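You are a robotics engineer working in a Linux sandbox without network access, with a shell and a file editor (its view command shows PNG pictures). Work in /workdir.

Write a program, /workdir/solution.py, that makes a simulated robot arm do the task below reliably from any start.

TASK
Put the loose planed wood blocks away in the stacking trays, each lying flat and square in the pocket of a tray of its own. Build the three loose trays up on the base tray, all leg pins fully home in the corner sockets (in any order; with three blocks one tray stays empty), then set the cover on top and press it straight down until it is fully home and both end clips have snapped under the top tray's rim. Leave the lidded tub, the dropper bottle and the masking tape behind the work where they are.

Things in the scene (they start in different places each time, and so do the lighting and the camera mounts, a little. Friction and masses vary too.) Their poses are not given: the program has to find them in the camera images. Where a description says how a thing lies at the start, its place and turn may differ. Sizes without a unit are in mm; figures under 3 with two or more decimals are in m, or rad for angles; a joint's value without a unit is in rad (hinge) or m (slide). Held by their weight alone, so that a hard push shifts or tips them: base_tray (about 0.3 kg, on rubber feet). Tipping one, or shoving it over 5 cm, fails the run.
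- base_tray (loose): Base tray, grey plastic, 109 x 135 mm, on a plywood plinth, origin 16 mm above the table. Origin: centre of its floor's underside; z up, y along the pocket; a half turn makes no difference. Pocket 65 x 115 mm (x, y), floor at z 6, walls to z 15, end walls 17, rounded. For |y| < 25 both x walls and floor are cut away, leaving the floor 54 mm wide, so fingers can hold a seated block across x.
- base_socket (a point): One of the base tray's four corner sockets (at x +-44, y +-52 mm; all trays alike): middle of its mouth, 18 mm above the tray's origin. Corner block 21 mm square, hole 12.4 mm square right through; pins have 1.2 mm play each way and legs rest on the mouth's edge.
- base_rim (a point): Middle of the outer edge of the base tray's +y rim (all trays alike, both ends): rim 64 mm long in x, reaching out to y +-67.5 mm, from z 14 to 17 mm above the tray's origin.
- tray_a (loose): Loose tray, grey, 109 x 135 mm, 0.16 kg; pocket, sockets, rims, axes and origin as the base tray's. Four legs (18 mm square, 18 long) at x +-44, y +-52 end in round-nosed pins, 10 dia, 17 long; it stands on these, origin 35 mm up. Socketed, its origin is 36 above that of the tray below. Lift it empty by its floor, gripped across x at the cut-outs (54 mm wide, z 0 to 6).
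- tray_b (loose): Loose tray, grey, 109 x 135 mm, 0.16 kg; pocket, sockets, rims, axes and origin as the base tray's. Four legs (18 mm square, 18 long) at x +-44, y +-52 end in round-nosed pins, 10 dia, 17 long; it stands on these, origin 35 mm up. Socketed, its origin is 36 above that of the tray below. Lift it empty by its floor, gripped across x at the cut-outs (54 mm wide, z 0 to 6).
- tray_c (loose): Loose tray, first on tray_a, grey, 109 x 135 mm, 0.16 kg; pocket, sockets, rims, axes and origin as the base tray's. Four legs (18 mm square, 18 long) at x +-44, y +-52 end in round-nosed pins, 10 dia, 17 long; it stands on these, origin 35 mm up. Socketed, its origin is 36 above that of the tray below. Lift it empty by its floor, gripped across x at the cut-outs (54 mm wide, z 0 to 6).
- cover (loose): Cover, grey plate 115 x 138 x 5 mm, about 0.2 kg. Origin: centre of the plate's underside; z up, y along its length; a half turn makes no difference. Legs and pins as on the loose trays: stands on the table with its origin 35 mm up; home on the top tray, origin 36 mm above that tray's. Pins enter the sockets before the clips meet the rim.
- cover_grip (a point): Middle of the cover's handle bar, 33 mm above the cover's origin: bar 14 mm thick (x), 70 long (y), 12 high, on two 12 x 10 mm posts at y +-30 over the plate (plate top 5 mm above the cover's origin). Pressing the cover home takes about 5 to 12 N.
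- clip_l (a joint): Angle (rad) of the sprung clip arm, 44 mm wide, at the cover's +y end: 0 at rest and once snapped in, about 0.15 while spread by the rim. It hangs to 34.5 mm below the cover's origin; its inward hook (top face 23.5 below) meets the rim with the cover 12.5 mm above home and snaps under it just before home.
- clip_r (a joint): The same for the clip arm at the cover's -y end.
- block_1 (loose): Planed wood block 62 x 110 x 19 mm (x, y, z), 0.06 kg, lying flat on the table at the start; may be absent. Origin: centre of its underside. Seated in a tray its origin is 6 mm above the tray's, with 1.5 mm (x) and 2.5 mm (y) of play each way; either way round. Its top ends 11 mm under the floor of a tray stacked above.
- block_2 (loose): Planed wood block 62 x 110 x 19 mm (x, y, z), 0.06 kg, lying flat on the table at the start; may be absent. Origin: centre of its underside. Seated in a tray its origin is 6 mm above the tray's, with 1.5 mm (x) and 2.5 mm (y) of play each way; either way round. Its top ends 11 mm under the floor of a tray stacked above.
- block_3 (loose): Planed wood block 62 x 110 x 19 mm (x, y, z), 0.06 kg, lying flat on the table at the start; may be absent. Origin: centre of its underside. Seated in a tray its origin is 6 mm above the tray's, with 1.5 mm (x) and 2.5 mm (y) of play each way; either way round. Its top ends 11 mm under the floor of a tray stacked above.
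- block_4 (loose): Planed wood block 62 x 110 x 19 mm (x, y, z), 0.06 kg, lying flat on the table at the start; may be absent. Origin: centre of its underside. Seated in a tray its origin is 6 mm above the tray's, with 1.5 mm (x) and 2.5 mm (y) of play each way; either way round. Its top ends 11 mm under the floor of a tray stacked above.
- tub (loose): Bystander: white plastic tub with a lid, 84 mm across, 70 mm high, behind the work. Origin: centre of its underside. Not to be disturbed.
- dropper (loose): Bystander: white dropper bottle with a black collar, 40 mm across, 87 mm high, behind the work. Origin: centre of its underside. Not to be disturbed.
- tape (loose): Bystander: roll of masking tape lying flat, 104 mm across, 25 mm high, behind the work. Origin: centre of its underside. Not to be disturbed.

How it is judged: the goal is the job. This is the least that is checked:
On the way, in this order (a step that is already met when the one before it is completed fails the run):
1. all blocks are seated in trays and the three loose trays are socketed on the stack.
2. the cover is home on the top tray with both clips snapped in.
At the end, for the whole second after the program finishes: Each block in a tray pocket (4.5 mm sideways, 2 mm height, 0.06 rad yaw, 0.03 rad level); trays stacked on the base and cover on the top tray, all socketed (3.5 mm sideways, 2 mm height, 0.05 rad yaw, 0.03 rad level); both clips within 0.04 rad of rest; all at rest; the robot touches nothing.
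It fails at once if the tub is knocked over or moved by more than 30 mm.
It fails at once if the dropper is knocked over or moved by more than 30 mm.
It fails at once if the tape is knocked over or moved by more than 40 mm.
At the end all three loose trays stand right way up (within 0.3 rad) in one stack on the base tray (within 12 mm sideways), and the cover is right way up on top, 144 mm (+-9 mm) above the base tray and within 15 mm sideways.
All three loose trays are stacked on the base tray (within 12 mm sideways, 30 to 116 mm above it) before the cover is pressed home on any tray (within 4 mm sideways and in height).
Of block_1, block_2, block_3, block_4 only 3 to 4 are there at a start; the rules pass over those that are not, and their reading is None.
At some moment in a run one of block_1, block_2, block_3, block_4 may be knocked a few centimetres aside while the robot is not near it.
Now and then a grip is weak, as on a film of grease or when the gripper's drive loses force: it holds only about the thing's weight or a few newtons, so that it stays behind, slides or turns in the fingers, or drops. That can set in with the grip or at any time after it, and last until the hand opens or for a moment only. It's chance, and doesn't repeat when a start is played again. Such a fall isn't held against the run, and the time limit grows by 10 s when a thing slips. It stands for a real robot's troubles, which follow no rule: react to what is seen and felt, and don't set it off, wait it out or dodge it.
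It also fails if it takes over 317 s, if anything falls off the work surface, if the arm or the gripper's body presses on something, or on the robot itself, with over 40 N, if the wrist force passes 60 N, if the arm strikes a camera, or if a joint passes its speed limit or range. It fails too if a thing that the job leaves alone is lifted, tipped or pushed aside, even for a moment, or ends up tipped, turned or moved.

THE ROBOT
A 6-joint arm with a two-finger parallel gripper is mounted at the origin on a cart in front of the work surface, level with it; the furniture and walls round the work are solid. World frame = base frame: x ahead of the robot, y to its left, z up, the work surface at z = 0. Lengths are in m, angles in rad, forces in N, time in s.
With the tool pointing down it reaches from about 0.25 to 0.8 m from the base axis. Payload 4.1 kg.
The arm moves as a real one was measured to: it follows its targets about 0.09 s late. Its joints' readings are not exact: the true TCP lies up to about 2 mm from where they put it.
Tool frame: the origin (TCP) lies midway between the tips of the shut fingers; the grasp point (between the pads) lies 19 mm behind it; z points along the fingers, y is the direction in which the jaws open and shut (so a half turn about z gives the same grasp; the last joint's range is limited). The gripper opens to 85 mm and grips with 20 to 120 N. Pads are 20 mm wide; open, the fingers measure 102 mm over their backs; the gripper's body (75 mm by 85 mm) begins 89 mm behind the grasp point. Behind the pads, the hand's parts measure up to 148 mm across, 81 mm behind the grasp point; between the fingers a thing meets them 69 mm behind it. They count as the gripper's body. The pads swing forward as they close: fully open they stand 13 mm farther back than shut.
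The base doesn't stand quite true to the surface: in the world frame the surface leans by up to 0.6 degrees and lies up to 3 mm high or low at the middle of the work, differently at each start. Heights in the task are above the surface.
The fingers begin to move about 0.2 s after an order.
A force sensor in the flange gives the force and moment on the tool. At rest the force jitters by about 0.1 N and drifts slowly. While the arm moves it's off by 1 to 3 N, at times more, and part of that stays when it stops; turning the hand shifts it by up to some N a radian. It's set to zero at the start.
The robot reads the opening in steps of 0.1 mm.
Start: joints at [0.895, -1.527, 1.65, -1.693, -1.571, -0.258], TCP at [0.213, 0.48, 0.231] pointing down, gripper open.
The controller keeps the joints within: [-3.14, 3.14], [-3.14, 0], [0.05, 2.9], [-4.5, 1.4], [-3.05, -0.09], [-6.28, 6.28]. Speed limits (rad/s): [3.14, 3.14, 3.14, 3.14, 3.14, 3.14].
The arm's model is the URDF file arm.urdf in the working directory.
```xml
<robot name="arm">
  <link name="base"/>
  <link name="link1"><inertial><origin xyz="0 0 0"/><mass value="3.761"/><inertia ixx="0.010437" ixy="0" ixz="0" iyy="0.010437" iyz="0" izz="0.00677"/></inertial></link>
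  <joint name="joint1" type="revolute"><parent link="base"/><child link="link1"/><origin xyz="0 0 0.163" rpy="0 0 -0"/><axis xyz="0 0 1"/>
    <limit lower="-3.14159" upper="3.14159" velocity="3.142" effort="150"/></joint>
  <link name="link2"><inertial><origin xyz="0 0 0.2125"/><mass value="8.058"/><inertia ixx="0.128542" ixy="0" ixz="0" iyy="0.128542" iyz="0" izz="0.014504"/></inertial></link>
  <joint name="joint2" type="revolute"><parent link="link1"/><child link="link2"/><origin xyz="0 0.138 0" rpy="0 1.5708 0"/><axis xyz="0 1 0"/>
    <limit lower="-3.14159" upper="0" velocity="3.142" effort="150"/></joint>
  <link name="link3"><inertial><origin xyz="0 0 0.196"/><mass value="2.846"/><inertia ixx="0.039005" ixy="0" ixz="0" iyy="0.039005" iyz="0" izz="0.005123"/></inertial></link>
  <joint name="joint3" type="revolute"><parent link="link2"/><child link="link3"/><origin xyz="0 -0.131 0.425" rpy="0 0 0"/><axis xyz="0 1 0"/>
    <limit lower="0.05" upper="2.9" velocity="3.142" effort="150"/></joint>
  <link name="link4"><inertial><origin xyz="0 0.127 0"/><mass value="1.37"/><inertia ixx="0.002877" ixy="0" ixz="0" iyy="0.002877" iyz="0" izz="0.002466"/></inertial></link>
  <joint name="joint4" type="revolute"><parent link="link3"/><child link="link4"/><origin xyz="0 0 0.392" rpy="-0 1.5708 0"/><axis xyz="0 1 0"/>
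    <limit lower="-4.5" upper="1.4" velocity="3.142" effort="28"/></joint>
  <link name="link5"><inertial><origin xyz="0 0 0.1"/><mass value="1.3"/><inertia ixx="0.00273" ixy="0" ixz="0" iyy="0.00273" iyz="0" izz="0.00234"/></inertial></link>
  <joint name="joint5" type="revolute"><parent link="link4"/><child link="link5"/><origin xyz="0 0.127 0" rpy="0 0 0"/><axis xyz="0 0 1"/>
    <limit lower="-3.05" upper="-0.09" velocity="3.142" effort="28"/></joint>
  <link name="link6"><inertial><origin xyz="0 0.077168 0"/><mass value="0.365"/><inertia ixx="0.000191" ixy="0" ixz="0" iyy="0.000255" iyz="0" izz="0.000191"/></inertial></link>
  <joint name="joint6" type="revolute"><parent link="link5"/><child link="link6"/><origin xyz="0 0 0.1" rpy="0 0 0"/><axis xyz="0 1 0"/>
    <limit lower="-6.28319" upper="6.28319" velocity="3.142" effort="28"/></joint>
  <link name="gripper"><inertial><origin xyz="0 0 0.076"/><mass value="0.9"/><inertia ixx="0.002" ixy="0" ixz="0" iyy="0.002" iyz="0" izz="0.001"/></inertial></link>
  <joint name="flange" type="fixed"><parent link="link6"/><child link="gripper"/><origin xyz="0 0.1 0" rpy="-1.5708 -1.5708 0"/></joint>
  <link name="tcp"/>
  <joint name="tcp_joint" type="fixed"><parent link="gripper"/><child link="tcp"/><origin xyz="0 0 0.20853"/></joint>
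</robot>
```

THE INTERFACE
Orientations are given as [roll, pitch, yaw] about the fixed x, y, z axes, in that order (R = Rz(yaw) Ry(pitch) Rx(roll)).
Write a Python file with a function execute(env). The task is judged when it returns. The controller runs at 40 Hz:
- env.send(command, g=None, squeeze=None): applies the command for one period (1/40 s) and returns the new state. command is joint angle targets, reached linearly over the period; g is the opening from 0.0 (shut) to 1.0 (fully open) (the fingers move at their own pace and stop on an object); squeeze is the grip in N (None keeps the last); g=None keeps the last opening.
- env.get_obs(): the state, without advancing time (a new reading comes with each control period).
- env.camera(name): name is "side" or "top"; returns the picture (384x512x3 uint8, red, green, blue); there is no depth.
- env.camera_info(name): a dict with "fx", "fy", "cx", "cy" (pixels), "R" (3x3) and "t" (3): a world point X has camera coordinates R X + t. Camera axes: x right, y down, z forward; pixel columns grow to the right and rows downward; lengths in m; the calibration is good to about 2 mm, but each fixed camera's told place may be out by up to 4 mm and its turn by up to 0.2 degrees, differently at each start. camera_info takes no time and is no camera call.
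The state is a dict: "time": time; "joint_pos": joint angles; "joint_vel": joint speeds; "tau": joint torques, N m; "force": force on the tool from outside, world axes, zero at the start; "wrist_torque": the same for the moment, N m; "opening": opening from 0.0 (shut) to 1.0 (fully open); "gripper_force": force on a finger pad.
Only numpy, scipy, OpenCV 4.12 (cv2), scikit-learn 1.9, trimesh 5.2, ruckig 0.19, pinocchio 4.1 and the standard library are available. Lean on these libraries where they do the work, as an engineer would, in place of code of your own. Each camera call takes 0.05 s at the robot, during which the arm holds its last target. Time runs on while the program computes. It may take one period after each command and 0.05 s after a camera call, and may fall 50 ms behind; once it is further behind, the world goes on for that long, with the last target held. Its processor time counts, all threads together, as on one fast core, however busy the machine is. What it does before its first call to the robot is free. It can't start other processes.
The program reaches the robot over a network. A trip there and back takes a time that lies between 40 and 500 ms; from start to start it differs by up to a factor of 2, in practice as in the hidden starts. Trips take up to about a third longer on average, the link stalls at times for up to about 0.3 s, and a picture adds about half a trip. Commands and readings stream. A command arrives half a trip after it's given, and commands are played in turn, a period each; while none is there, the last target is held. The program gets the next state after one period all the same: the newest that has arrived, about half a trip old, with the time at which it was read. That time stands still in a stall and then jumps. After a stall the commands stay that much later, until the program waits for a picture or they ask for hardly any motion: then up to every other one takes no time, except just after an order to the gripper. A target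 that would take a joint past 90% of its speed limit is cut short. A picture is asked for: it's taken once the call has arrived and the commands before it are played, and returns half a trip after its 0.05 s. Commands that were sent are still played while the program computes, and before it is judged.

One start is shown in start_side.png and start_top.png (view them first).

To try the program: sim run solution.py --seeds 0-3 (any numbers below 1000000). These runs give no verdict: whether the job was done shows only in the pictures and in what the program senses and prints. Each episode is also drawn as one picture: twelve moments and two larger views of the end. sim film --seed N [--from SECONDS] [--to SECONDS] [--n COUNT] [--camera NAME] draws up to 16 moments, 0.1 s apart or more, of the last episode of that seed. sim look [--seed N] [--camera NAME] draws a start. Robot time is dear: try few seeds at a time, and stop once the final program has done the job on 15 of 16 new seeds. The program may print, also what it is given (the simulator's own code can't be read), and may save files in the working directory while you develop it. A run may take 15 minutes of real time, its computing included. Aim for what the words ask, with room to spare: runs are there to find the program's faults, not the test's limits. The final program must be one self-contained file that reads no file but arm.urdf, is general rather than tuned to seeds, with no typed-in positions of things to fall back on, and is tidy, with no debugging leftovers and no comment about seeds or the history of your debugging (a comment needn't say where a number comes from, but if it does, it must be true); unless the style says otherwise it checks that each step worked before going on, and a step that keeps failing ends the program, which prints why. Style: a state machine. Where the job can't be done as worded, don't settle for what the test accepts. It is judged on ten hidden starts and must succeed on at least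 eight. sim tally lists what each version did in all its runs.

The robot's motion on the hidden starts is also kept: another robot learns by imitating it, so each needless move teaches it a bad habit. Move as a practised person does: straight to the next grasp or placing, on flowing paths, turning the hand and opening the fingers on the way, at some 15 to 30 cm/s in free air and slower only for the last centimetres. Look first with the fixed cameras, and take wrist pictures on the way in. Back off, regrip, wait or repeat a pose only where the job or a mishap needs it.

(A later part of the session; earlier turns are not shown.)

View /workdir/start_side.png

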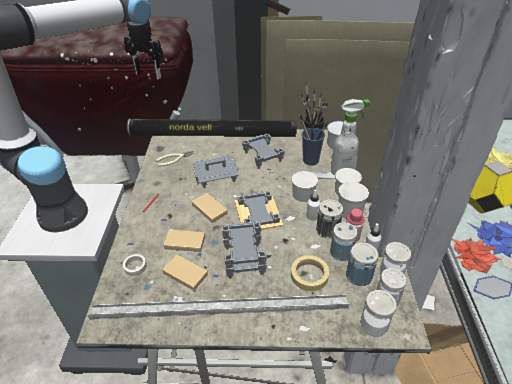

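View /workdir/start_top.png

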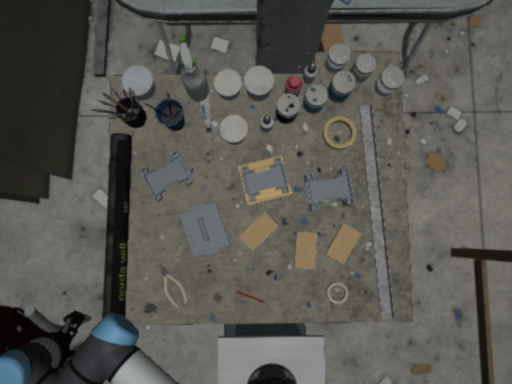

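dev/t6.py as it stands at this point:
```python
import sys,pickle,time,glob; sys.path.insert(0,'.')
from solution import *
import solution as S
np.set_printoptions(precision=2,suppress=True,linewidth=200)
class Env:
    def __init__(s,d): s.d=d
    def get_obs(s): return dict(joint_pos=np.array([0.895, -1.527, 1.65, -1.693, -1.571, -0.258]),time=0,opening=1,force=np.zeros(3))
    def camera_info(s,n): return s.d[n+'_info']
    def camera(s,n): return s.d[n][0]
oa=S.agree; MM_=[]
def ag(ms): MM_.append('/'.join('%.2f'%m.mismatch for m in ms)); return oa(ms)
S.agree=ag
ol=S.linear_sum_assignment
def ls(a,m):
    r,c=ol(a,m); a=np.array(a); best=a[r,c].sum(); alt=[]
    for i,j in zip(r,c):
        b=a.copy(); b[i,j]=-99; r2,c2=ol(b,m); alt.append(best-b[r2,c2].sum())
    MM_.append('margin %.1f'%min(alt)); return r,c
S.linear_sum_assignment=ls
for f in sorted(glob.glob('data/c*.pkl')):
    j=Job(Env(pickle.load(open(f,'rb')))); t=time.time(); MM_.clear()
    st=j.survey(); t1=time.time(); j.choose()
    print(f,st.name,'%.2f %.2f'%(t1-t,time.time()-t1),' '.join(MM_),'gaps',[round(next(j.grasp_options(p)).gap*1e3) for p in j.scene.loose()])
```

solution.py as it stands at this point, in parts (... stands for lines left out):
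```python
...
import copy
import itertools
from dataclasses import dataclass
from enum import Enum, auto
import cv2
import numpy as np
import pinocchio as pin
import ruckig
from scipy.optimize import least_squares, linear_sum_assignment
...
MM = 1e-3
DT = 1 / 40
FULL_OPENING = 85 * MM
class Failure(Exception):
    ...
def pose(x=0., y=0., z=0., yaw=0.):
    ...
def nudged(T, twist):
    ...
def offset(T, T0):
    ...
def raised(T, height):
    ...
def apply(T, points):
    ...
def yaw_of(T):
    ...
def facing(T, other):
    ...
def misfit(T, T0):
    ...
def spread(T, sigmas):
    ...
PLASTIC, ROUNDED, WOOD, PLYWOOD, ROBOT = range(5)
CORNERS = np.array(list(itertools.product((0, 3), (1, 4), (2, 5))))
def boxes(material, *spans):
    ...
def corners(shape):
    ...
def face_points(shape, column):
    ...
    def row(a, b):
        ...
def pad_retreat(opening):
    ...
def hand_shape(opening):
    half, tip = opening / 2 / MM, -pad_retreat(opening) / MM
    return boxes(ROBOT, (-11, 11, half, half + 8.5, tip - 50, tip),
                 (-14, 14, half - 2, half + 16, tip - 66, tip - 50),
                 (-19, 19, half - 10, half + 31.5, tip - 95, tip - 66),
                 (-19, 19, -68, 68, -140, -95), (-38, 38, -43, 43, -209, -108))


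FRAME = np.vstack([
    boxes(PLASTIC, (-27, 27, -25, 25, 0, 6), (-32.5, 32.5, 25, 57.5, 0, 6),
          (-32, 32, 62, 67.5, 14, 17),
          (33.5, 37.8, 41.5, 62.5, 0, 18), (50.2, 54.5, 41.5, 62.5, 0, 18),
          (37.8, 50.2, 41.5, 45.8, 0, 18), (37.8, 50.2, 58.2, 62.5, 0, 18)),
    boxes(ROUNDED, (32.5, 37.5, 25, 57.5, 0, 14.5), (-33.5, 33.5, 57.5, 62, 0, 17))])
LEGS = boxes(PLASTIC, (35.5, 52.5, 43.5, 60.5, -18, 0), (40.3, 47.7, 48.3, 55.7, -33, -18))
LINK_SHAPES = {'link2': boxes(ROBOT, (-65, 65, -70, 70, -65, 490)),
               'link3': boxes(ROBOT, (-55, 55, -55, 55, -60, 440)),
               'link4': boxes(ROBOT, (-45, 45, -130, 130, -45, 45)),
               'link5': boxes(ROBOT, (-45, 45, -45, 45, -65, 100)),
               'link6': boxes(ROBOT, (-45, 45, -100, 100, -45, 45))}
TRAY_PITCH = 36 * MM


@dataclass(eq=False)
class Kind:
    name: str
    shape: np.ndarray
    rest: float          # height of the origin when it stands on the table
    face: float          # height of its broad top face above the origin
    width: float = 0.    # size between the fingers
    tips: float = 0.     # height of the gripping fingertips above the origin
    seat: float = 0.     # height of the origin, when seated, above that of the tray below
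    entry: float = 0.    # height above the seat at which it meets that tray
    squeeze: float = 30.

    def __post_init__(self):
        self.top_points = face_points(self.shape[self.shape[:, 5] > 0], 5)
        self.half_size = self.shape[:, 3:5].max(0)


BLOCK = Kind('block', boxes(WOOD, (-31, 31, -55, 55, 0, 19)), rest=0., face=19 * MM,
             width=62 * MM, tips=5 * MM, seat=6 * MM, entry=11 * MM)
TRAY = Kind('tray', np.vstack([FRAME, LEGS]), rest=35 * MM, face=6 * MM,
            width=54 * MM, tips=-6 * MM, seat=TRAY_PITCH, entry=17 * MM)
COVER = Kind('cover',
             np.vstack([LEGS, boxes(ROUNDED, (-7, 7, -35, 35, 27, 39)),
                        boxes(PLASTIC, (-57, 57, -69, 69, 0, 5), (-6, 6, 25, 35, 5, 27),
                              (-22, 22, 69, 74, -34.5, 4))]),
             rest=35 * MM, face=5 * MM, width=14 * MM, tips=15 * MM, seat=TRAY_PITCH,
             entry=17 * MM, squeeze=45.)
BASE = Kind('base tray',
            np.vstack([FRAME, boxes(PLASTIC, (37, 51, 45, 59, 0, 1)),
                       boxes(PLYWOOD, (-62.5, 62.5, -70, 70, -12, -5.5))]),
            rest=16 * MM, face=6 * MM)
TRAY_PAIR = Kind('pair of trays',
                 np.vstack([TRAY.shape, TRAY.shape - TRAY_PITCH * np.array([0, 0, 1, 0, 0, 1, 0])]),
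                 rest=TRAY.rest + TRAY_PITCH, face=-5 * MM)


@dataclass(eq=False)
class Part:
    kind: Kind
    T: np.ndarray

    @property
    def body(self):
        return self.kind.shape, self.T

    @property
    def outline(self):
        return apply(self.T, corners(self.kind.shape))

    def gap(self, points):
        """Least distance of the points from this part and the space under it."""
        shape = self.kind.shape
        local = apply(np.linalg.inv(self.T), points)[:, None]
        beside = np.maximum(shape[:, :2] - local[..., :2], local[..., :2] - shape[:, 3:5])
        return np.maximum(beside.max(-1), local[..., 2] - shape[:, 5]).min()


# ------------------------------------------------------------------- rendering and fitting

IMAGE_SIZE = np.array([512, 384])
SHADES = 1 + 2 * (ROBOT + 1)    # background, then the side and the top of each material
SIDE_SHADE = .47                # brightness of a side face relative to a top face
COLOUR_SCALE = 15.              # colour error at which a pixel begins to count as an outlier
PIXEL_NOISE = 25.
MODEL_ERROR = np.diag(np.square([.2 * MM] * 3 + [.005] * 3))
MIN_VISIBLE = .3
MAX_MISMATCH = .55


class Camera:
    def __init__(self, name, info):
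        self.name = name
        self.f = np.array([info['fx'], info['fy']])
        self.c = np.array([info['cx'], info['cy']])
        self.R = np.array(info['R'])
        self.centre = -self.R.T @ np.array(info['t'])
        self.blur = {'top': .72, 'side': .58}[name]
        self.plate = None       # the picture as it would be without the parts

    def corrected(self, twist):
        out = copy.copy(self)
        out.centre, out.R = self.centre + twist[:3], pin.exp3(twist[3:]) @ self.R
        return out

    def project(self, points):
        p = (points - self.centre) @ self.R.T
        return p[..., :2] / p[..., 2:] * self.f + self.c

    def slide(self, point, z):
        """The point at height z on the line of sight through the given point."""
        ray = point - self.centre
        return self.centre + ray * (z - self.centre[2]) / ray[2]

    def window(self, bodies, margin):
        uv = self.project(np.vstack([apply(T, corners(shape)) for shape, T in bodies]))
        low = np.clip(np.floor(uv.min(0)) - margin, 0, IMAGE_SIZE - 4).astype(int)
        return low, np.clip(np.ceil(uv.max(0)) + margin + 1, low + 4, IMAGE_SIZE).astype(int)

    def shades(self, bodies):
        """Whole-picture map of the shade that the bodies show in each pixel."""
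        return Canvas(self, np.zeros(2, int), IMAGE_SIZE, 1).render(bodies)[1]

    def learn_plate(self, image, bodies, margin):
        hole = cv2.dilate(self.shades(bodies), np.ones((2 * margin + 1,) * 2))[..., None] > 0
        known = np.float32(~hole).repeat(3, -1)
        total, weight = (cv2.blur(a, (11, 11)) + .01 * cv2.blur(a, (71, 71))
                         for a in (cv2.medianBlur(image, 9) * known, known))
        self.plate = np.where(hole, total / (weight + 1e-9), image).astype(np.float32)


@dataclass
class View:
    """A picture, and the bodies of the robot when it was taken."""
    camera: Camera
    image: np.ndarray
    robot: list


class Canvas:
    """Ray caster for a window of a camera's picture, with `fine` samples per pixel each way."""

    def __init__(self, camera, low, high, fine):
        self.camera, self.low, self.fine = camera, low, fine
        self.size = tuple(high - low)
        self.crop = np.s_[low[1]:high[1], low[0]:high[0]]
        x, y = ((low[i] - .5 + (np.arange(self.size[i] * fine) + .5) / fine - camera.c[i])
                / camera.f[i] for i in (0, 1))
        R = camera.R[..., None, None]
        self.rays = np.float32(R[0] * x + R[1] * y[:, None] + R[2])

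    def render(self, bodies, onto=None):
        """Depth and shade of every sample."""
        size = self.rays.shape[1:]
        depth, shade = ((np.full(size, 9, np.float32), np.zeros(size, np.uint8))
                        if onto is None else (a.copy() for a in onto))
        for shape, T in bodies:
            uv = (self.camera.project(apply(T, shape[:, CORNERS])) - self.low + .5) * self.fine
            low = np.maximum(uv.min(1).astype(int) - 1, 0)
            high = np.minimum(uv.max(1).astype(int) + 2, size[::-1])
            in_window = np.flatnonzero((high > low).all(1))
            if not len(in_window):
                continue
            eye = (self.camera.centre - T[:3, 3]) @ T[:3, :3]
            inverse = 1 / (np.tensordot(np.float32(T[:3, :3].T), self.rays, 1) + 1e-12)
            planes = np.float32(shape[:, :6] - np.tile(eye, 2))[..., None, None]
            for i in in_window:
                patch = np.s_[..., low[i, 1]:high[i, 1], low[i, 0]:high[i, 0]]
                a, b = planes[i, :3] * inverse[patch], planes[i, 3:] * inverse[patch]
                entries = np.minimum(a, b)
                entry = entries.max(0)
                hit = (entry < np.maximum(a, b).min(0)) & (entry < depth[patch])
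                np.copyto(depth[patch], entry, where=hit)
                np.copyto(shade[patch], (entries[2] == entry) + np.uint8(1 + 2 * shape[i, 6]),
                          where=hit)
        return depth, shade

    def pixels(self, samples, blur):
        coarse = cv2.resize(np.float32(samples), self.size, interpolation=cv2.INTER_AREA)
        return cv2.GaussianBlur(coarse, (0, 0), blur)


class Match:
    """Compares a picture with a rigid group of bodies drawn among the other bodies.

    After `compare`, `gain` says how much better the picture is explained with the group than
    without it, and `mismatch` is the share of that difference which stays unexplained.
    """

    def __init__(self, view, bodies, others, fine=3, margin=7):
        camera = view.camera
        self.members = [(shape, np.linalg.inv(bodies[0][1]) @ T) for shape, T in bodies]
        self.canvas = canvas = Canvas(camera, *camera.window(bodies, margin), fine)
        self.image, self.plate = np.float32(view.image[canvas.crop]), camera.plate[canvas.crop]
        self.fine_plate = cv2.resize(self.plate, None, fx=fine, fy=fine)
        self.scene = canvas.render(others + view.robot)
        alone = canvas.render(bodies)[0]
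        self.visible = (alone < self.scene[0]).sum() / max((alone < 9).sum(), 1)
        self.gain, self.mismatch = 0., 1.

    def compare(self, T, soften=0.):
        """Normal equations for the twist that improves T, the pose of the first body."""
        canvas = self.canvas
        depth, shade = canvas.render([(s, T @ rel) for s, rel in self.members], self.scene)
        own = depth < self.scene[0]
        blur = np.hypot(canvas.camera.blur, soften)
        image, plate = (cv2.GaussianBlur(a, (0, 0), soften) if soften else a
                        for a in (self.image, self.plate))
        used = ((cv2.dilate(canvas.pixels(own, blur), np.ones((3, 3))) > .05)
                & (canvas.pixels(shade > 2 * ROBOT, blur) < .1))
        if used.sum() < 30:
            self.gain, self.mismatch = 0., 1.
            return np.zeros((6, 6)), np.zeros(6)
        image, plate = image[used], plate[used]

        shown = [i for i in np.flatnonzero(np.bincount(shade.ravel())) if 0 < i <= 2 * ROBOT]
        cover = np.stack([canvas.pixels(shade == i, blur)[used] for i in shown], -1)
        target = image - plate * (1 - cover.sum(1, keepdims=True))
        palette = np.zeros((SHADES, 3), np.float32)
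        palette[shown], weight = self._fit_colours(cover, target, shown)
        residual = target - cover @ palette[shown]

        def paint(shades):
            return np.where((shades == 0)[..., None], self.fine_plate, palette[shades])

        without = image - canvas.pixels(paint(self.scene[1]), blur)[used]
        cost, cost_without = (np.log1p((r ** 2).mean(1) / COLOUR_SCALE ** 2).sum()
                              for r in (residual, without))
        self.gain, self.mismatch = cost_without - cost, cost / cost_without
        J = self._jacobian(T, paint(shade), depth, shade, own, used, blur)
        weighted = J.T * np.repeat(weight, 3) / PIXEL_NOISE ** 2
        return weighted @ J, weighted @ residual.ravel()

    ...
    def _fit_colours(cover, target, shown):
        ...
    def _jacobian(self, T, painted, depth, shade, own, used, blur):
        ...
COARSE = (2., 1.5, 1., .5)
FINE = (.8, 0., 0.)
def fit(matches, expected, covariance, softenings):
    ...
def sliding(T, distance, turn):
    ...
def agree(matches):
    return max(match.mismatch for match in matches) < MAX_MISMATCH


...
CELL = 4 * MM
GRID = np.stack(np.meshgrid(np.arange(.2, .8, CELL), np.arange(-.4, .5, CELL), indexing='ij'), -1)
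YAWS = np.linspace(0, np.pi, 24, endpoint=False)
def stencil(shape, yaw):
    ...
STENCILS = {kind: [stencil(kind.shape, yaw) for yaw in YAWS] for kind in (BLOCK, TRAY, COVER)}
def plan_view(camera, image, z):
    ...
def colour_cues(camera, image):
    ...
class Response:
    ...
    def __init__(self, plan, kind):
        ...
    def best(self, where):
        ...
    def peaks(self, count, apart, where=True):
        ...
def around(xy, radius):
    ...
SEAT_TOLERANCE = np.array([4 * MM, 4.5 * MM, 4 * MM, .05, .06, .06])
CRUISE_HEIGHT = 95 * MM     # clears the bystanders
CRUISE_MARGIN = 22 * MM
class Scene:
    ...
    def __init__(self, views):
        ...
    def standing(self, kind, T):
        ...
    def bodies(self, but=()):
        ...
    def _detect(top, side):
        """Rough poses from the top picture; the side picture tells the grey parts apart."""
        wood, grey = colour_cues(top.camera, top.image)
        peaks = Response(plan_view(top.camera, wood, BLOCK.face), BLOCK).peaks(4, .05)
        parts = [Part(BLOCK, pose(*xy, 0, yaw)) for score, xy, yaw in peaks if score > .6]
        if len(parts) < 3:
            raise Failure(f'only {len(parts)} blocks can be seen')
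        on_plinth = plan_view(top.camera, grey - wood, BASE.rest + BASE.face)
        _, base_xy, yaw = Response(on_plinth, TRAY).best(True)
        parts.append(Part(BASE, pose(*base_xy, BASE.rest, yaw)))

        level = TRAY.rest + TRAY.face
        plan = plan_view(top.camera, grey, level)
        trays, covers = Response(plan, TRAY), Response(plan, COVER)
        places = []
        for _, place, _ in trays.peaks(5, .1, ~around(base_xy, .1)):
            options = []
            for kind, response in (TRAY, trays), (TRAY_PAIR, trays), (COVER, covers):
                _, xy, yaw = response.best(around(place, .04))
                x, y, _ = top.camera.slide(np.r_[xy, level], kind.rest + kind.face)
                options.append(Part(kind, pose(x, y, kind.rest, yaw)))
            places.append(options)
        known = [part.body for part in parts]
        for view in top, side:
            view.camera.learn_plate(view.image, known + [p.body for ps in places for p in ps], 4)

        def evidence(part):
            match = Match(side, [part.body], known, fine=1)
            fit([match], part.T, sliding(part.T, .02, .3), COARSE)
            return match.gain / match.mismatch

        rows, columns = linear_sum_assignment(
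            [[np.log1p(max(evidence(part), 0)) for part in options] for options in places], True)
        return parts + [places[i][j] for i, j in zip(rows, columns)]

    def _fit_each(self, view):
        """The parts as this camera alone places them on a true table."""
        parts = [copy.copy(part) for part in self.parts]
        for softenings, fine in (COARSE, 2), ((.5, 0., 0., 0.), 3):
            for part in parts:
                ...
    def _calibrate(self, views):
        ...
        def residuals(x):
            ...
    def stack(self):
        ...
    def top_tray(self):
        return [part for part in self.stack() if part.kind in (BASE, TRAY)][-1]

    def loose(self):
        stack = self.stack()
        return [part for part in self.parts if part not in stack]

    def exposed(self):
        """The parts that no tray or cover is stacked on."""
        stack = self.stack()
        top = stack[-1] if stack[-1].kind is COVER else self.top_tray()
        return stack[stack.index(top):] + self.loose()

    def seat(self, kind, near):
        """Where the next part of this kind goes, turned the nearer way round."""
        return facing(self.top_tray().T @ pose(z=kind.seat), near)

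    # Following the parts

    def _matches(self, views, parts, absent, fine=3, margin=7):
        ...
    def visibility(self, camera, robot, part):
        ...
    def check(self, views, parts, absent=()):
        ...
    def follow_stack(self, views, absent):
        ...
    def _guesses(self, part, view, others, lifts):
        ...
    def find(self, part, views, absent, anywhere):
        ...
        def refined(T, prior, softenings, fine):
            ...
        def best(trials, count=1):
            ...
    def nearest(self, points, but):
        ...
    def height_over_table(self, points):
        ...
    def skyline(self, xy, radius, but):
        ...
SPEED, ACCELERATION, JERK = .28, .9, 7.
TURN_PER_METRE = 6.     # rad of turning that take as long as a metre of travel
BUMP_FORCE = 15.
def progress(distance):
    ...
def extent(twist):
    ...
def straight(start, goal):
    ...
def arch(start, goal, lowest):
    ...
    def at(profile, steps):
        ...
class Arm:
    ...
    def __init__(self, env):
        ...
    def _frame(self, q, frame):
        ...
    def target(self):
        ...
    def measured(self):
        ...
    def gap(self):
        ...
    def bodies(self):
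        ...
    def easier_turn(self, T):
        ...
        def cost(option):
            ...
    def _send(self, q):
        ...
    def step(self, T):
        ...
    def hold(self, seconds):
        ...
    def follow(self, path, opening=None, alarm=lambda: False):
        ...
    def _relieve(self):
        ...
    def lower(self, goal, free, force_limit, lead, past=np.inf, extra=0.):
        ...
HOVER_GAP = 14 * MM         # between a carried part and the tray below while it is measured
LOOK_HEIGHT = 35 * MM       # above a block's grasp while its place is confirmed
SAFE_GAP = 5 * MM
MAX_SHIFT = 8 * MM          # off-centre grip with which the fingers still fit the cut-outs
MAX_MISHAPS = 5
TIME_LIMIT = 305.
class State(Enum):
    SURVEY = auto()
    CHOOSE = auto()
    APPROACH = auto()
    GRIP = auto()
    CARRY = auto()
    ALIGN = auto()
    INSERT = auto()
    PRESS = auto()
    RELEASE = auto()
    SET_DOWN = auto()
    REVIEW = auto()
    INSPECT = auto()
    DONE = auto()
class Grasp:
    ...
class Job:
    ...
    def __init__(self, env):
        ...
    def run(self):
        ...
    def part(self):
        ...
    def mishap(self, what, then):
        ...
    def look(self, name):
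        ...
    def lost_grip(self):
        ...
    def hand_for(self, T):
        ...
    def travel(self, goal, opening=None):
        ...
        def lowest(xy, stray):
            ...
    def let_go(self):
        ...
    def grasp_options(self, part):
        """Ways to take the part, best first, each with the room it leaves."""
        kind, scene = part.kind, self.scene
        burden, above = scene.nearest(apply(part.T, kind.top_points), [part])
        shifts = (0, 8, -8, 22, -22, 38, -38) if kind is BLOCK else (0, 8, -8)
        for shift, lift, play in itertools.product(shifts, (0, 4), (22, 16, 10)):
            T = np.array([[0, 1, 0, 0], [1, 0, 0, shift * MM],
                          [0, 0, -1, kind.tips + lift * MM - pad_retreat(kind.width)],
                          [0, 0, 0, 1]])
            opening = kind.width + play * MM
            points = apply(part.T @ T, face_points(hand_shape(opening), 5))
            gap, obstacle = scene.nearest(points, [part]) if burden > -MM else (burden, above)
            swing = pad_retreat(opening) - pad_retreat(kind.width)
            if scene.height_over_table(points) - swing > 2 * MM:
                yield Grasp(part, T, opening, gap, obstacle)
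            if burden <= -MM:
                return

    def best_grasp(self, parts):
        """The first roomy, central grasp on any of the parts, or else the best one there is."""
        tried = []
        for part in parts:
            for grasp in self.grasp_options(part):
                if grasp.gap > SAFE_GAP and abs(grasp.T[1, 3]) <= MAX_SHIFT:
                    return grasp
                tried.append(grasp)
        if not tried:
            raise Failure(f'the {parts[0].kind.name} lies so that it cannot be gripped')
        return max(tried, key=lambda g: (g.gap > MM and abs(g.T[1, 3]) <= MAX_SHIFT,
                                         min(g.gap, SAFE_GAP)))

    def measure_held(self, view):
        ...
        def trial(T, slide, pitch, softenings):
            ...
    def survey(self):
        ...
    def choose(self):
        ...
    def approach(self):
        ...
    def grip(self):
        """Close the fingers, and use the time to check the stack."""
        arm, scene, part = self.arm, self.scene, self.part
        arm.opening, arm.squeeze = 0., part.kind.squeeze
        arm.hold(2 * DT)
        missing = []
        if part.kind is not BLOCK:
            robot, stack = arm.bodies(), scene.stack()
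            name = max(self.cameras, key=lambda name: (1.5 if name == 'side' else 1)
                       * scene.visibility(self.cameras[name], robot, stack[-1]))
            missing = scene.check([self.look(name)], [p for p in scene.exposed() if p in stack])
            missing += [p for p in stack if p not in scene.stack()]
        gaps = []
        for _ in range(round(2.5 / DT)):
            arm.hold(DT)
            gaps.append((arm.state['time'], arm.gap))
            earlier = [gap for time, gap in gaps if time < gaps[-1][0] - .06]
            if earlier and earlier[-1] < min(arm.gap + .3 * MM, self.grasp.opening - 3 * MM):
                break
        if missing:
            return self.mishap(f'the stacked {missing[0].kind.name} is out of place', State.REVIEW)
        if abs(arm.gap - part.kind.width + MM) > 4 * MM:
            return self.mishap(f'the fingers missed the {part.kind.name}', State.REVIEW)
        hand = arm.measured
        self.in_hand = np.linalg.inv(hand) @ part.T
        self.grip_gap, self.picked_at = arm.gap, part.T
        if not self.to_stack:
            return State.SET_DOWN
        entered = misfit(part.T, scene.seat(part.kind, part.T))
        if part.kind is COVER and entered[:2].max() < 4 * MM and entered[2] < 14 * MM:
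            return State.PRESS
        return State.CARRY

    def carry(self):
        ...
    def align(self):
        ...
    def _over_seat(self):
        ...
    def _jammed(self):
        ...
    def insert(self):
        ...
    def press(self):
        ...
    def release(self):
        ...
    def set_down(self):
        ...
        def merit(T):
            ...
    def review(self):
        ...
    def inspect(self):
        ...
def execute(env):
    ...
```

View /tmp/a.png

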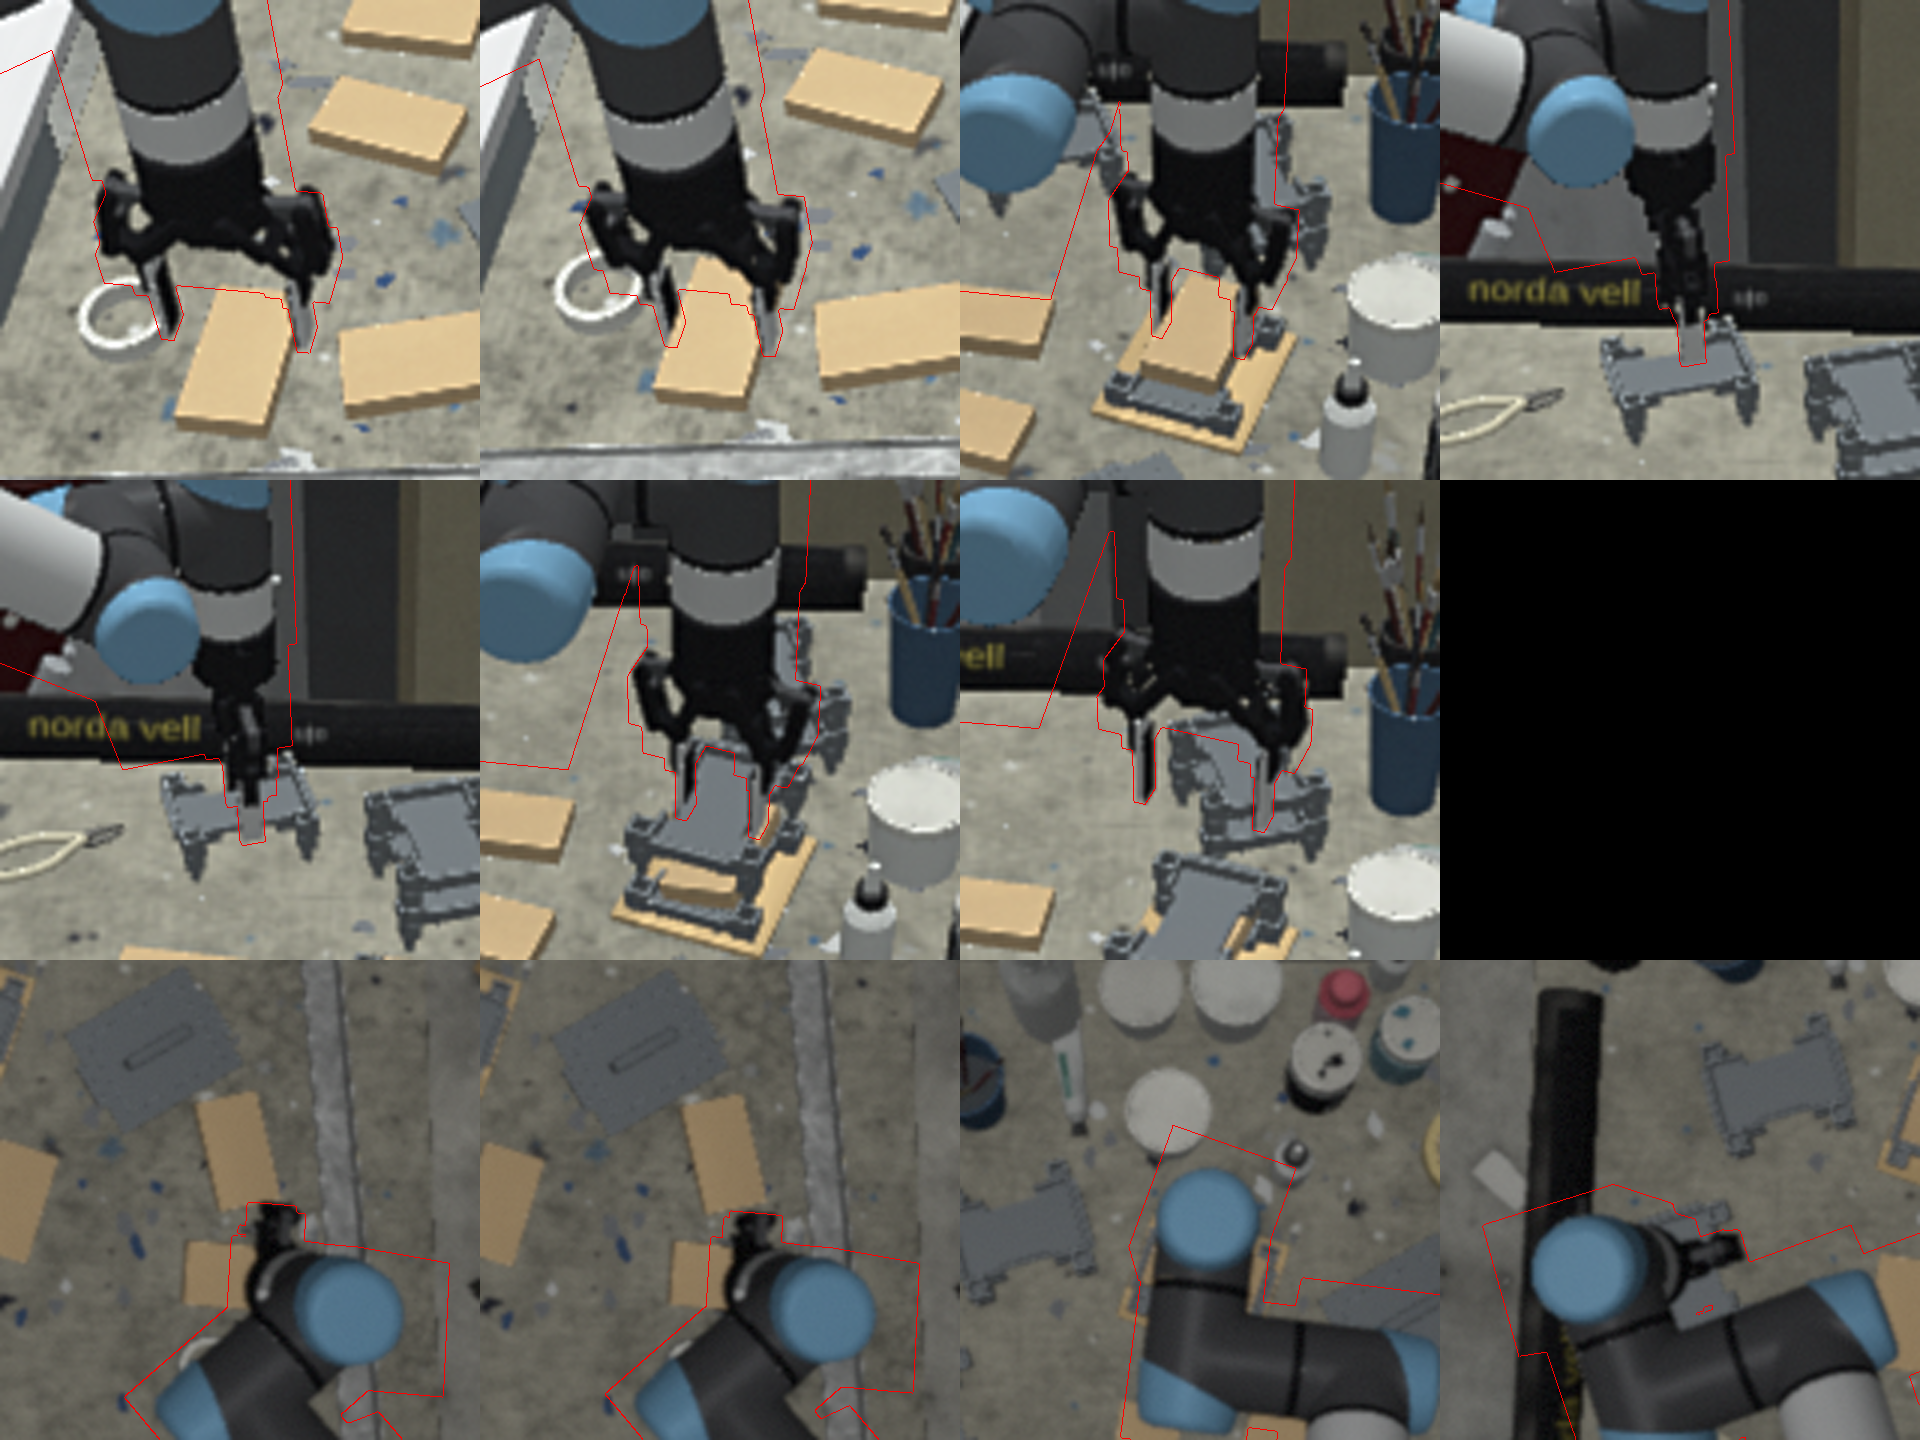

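```bash
cd /workdir; cat > dev/ed.py <<'E'
def edit(*pairs,path='/workdir/solution.py'):
    s=open(path).read()
    for a,b in pairs:
        assert s.count(a)==1,(s.count(a),a)
        s=s.replace(a,b)
    open(path,'w').write(s)
def between(a,b,new,path='/workdir/solution.py'):
    s=open(path).read(); i=s.index(a); j=s.index(b,i)
    open(path,'w').write(s[:i]+new+s[j:])
E
python - <<'E'
import sys; sys.path.insert(0,'dev')
from ed import *
between("LINK_SHAPES =","TRAY_PITCH =",'''LINK_SHAPES = {name: np.array([[*np.multiply(box, MM), ROBOT]]) for name, box in {
    'link2': (-65, -70, -65, 65, 70, 490), 'link3': (-50, -60, -60, 50, 55, 440),
    'link4': (-45, 50, -62, 45, 172, 55), 'link5': (-45, -45, 50, 45, 45, 145),
    'link6': (-42, -62, -42, 42, 100, 42)}.items()}
''')
edit(("(-19, 19, -68, 68, -140, -95), (-38, 38, -43, 43, -209, -108))","(-19, 19, -68, 68, -140, -100), (-30, 30, -43, 43, -135, -108),\n                 (-38, 38, -43, 43, -209, -135))"),
("""    After `compare`, `gain` says how much better the picture is explained with the group than
    without it, and `mismatch` is the share of that difference which stays unexplained.
""","""    After `compare`, `cost` says how much of the picture is left unexplained around the group,
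    and `gain` how much more that would be without the group.
"""),
("        self.gain, self.mismatch = 0., 1.\n\n","        self.cost = self.gain = 0.\n\n"),
("            self.gain, self.mismatch = 0., 1.\n","            self.cost = self.gain = 0.\n"),
("self.gain, self.mismatch = cost_without - cost, cost / cost_without","self.cost, self.gain = cost, cost_without - cost"),
("    return max(match.mismatch for match in matches) < MAX_MISMATCH",'''    """Whether the pictures bear the fitted pose out."""
    return sum(m.gain for m in matches) > MIN_GAIN * sum(m.cost for m in matches)'''),
("MAX_MISMATCH = .55","MIN_GAIN = .8"),
("trays.peaks(5, .1,","trays.peaks(4, .1,"),
)
between("        def evidence(part)","        return parts + [places",'''        def evidence(part):
            matches = [Match(view, [part.body], known, fine=2) for view in (top, side)]
            for match in matches:
                fit([match], part.T, sliding(part.T, .02, .3), COARSE)
            return sum(match.gain for match in matches)

        rows, columns = linear_sum_assignment(
            [[evidence(part) for part in options] for options in places], maximize=True)
''')
between("    def exposed(self)","    def seat(self",'''    def burden(self, part):
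        """The part that lies on or over this one, if any."""
        gap, other = self.nearest(apply(part.T, part.kind.top_points), [part])
        return other if gap < -MM else None

    def exposed(self):
        """The top of the stack and the loose parts that have nothing on them."""
        return self.stack()[-1:] + [part for part in self.loose() if not self.burden(part)]

''')
between("        burden, above = scene.nearest","    def best_grasp",'''        burden = scene.burden(part)
        shifts = (0, 8, -8, 22, -22, 38, -38) if kind is BLOCK else (0, 8, -8)
        for shift, lift, play in itertools.product(shifts, (0, 4), (22, 16, 10)):
            T = np.array([[0, 1, 0, 0], [1, 0, 0, shift * MM],
                          [0, 0, -1, kind.tips + lift * MM - pad_retreat(kind.width)],
                          [0, 0, 0, 1]])
            opening = kind.width + play * MM
            if burden:
                yield Grasp(part, T, opening, -np.inf, burden)
                return
            points = apply(part.T @ T, face_points(hand_shape(opening), 5))
            swing = pad_retreat(opening) - pad_retreat(kind.width)
            if scene.height_over_table(points) - swing > 2 * MM:
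                yield Grasp(part, T, opening, *scene.nearest(points, [part]))

''')
edit(("""            missing = scene.check([self.look(name)], [p for p in scene.exposed() if p in stack])
            missing += [p for p in stack if p not in scene.stack()]
""","""            views = [self.look(name)]
            scene.check(views, [scene.top_tray()])
            missing = scene.check(views, stack[-1:]) or stack[len(scene.stack()):]
"""))
edit(("ol(a,m); a=","ol(a,maximize); m=True; a="),("def ls(a,m)","def ls(a,maximize)"),("'/'.join('%.2f'%m.mismatch for m in ms)","'%.1f'%(sum(m.gain for m in ms)/sum(m.cost for m in ms))"),
("round(next(j.grasp_options(p)).gap*1e3) for p in j.scene.loose()","round(j.best_grasp([p]).gap*1e3) for p in j.scene.loose()[:-1]"),path='dev/t6.py')
E
OMP_NUM_THREADS=1 python dev/t6.py
```

```text
0.0 s: the cameras disagree on where the parts are
data/c0.pkl SURVEY 3.26 0.01 margin 727.1 7.6 13.5 10.4 17.4 18.0 3.0 6.4 0.3 gaps [37, 36, 14, 14, 21, 67, 61]
0.0 s: the cameras disagree on where the parts are
Traceback (most recent call last):
  File "/workdir/dev/t6.py", line 23, in <module>
    print(f,st.name,'%.2f %.2f'%(t1-t,time.time()-t1),' '.join(MM_),'gaps',[round(j.best_grasp([p]).gap*1e3) for p in j.scene.loose()[:-1]])
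                                                                            ~~~~~^^^^^^^^^^^^^^^^^^^^^^^^^^^
OverflowError: cannot convert float infinity to integer
```

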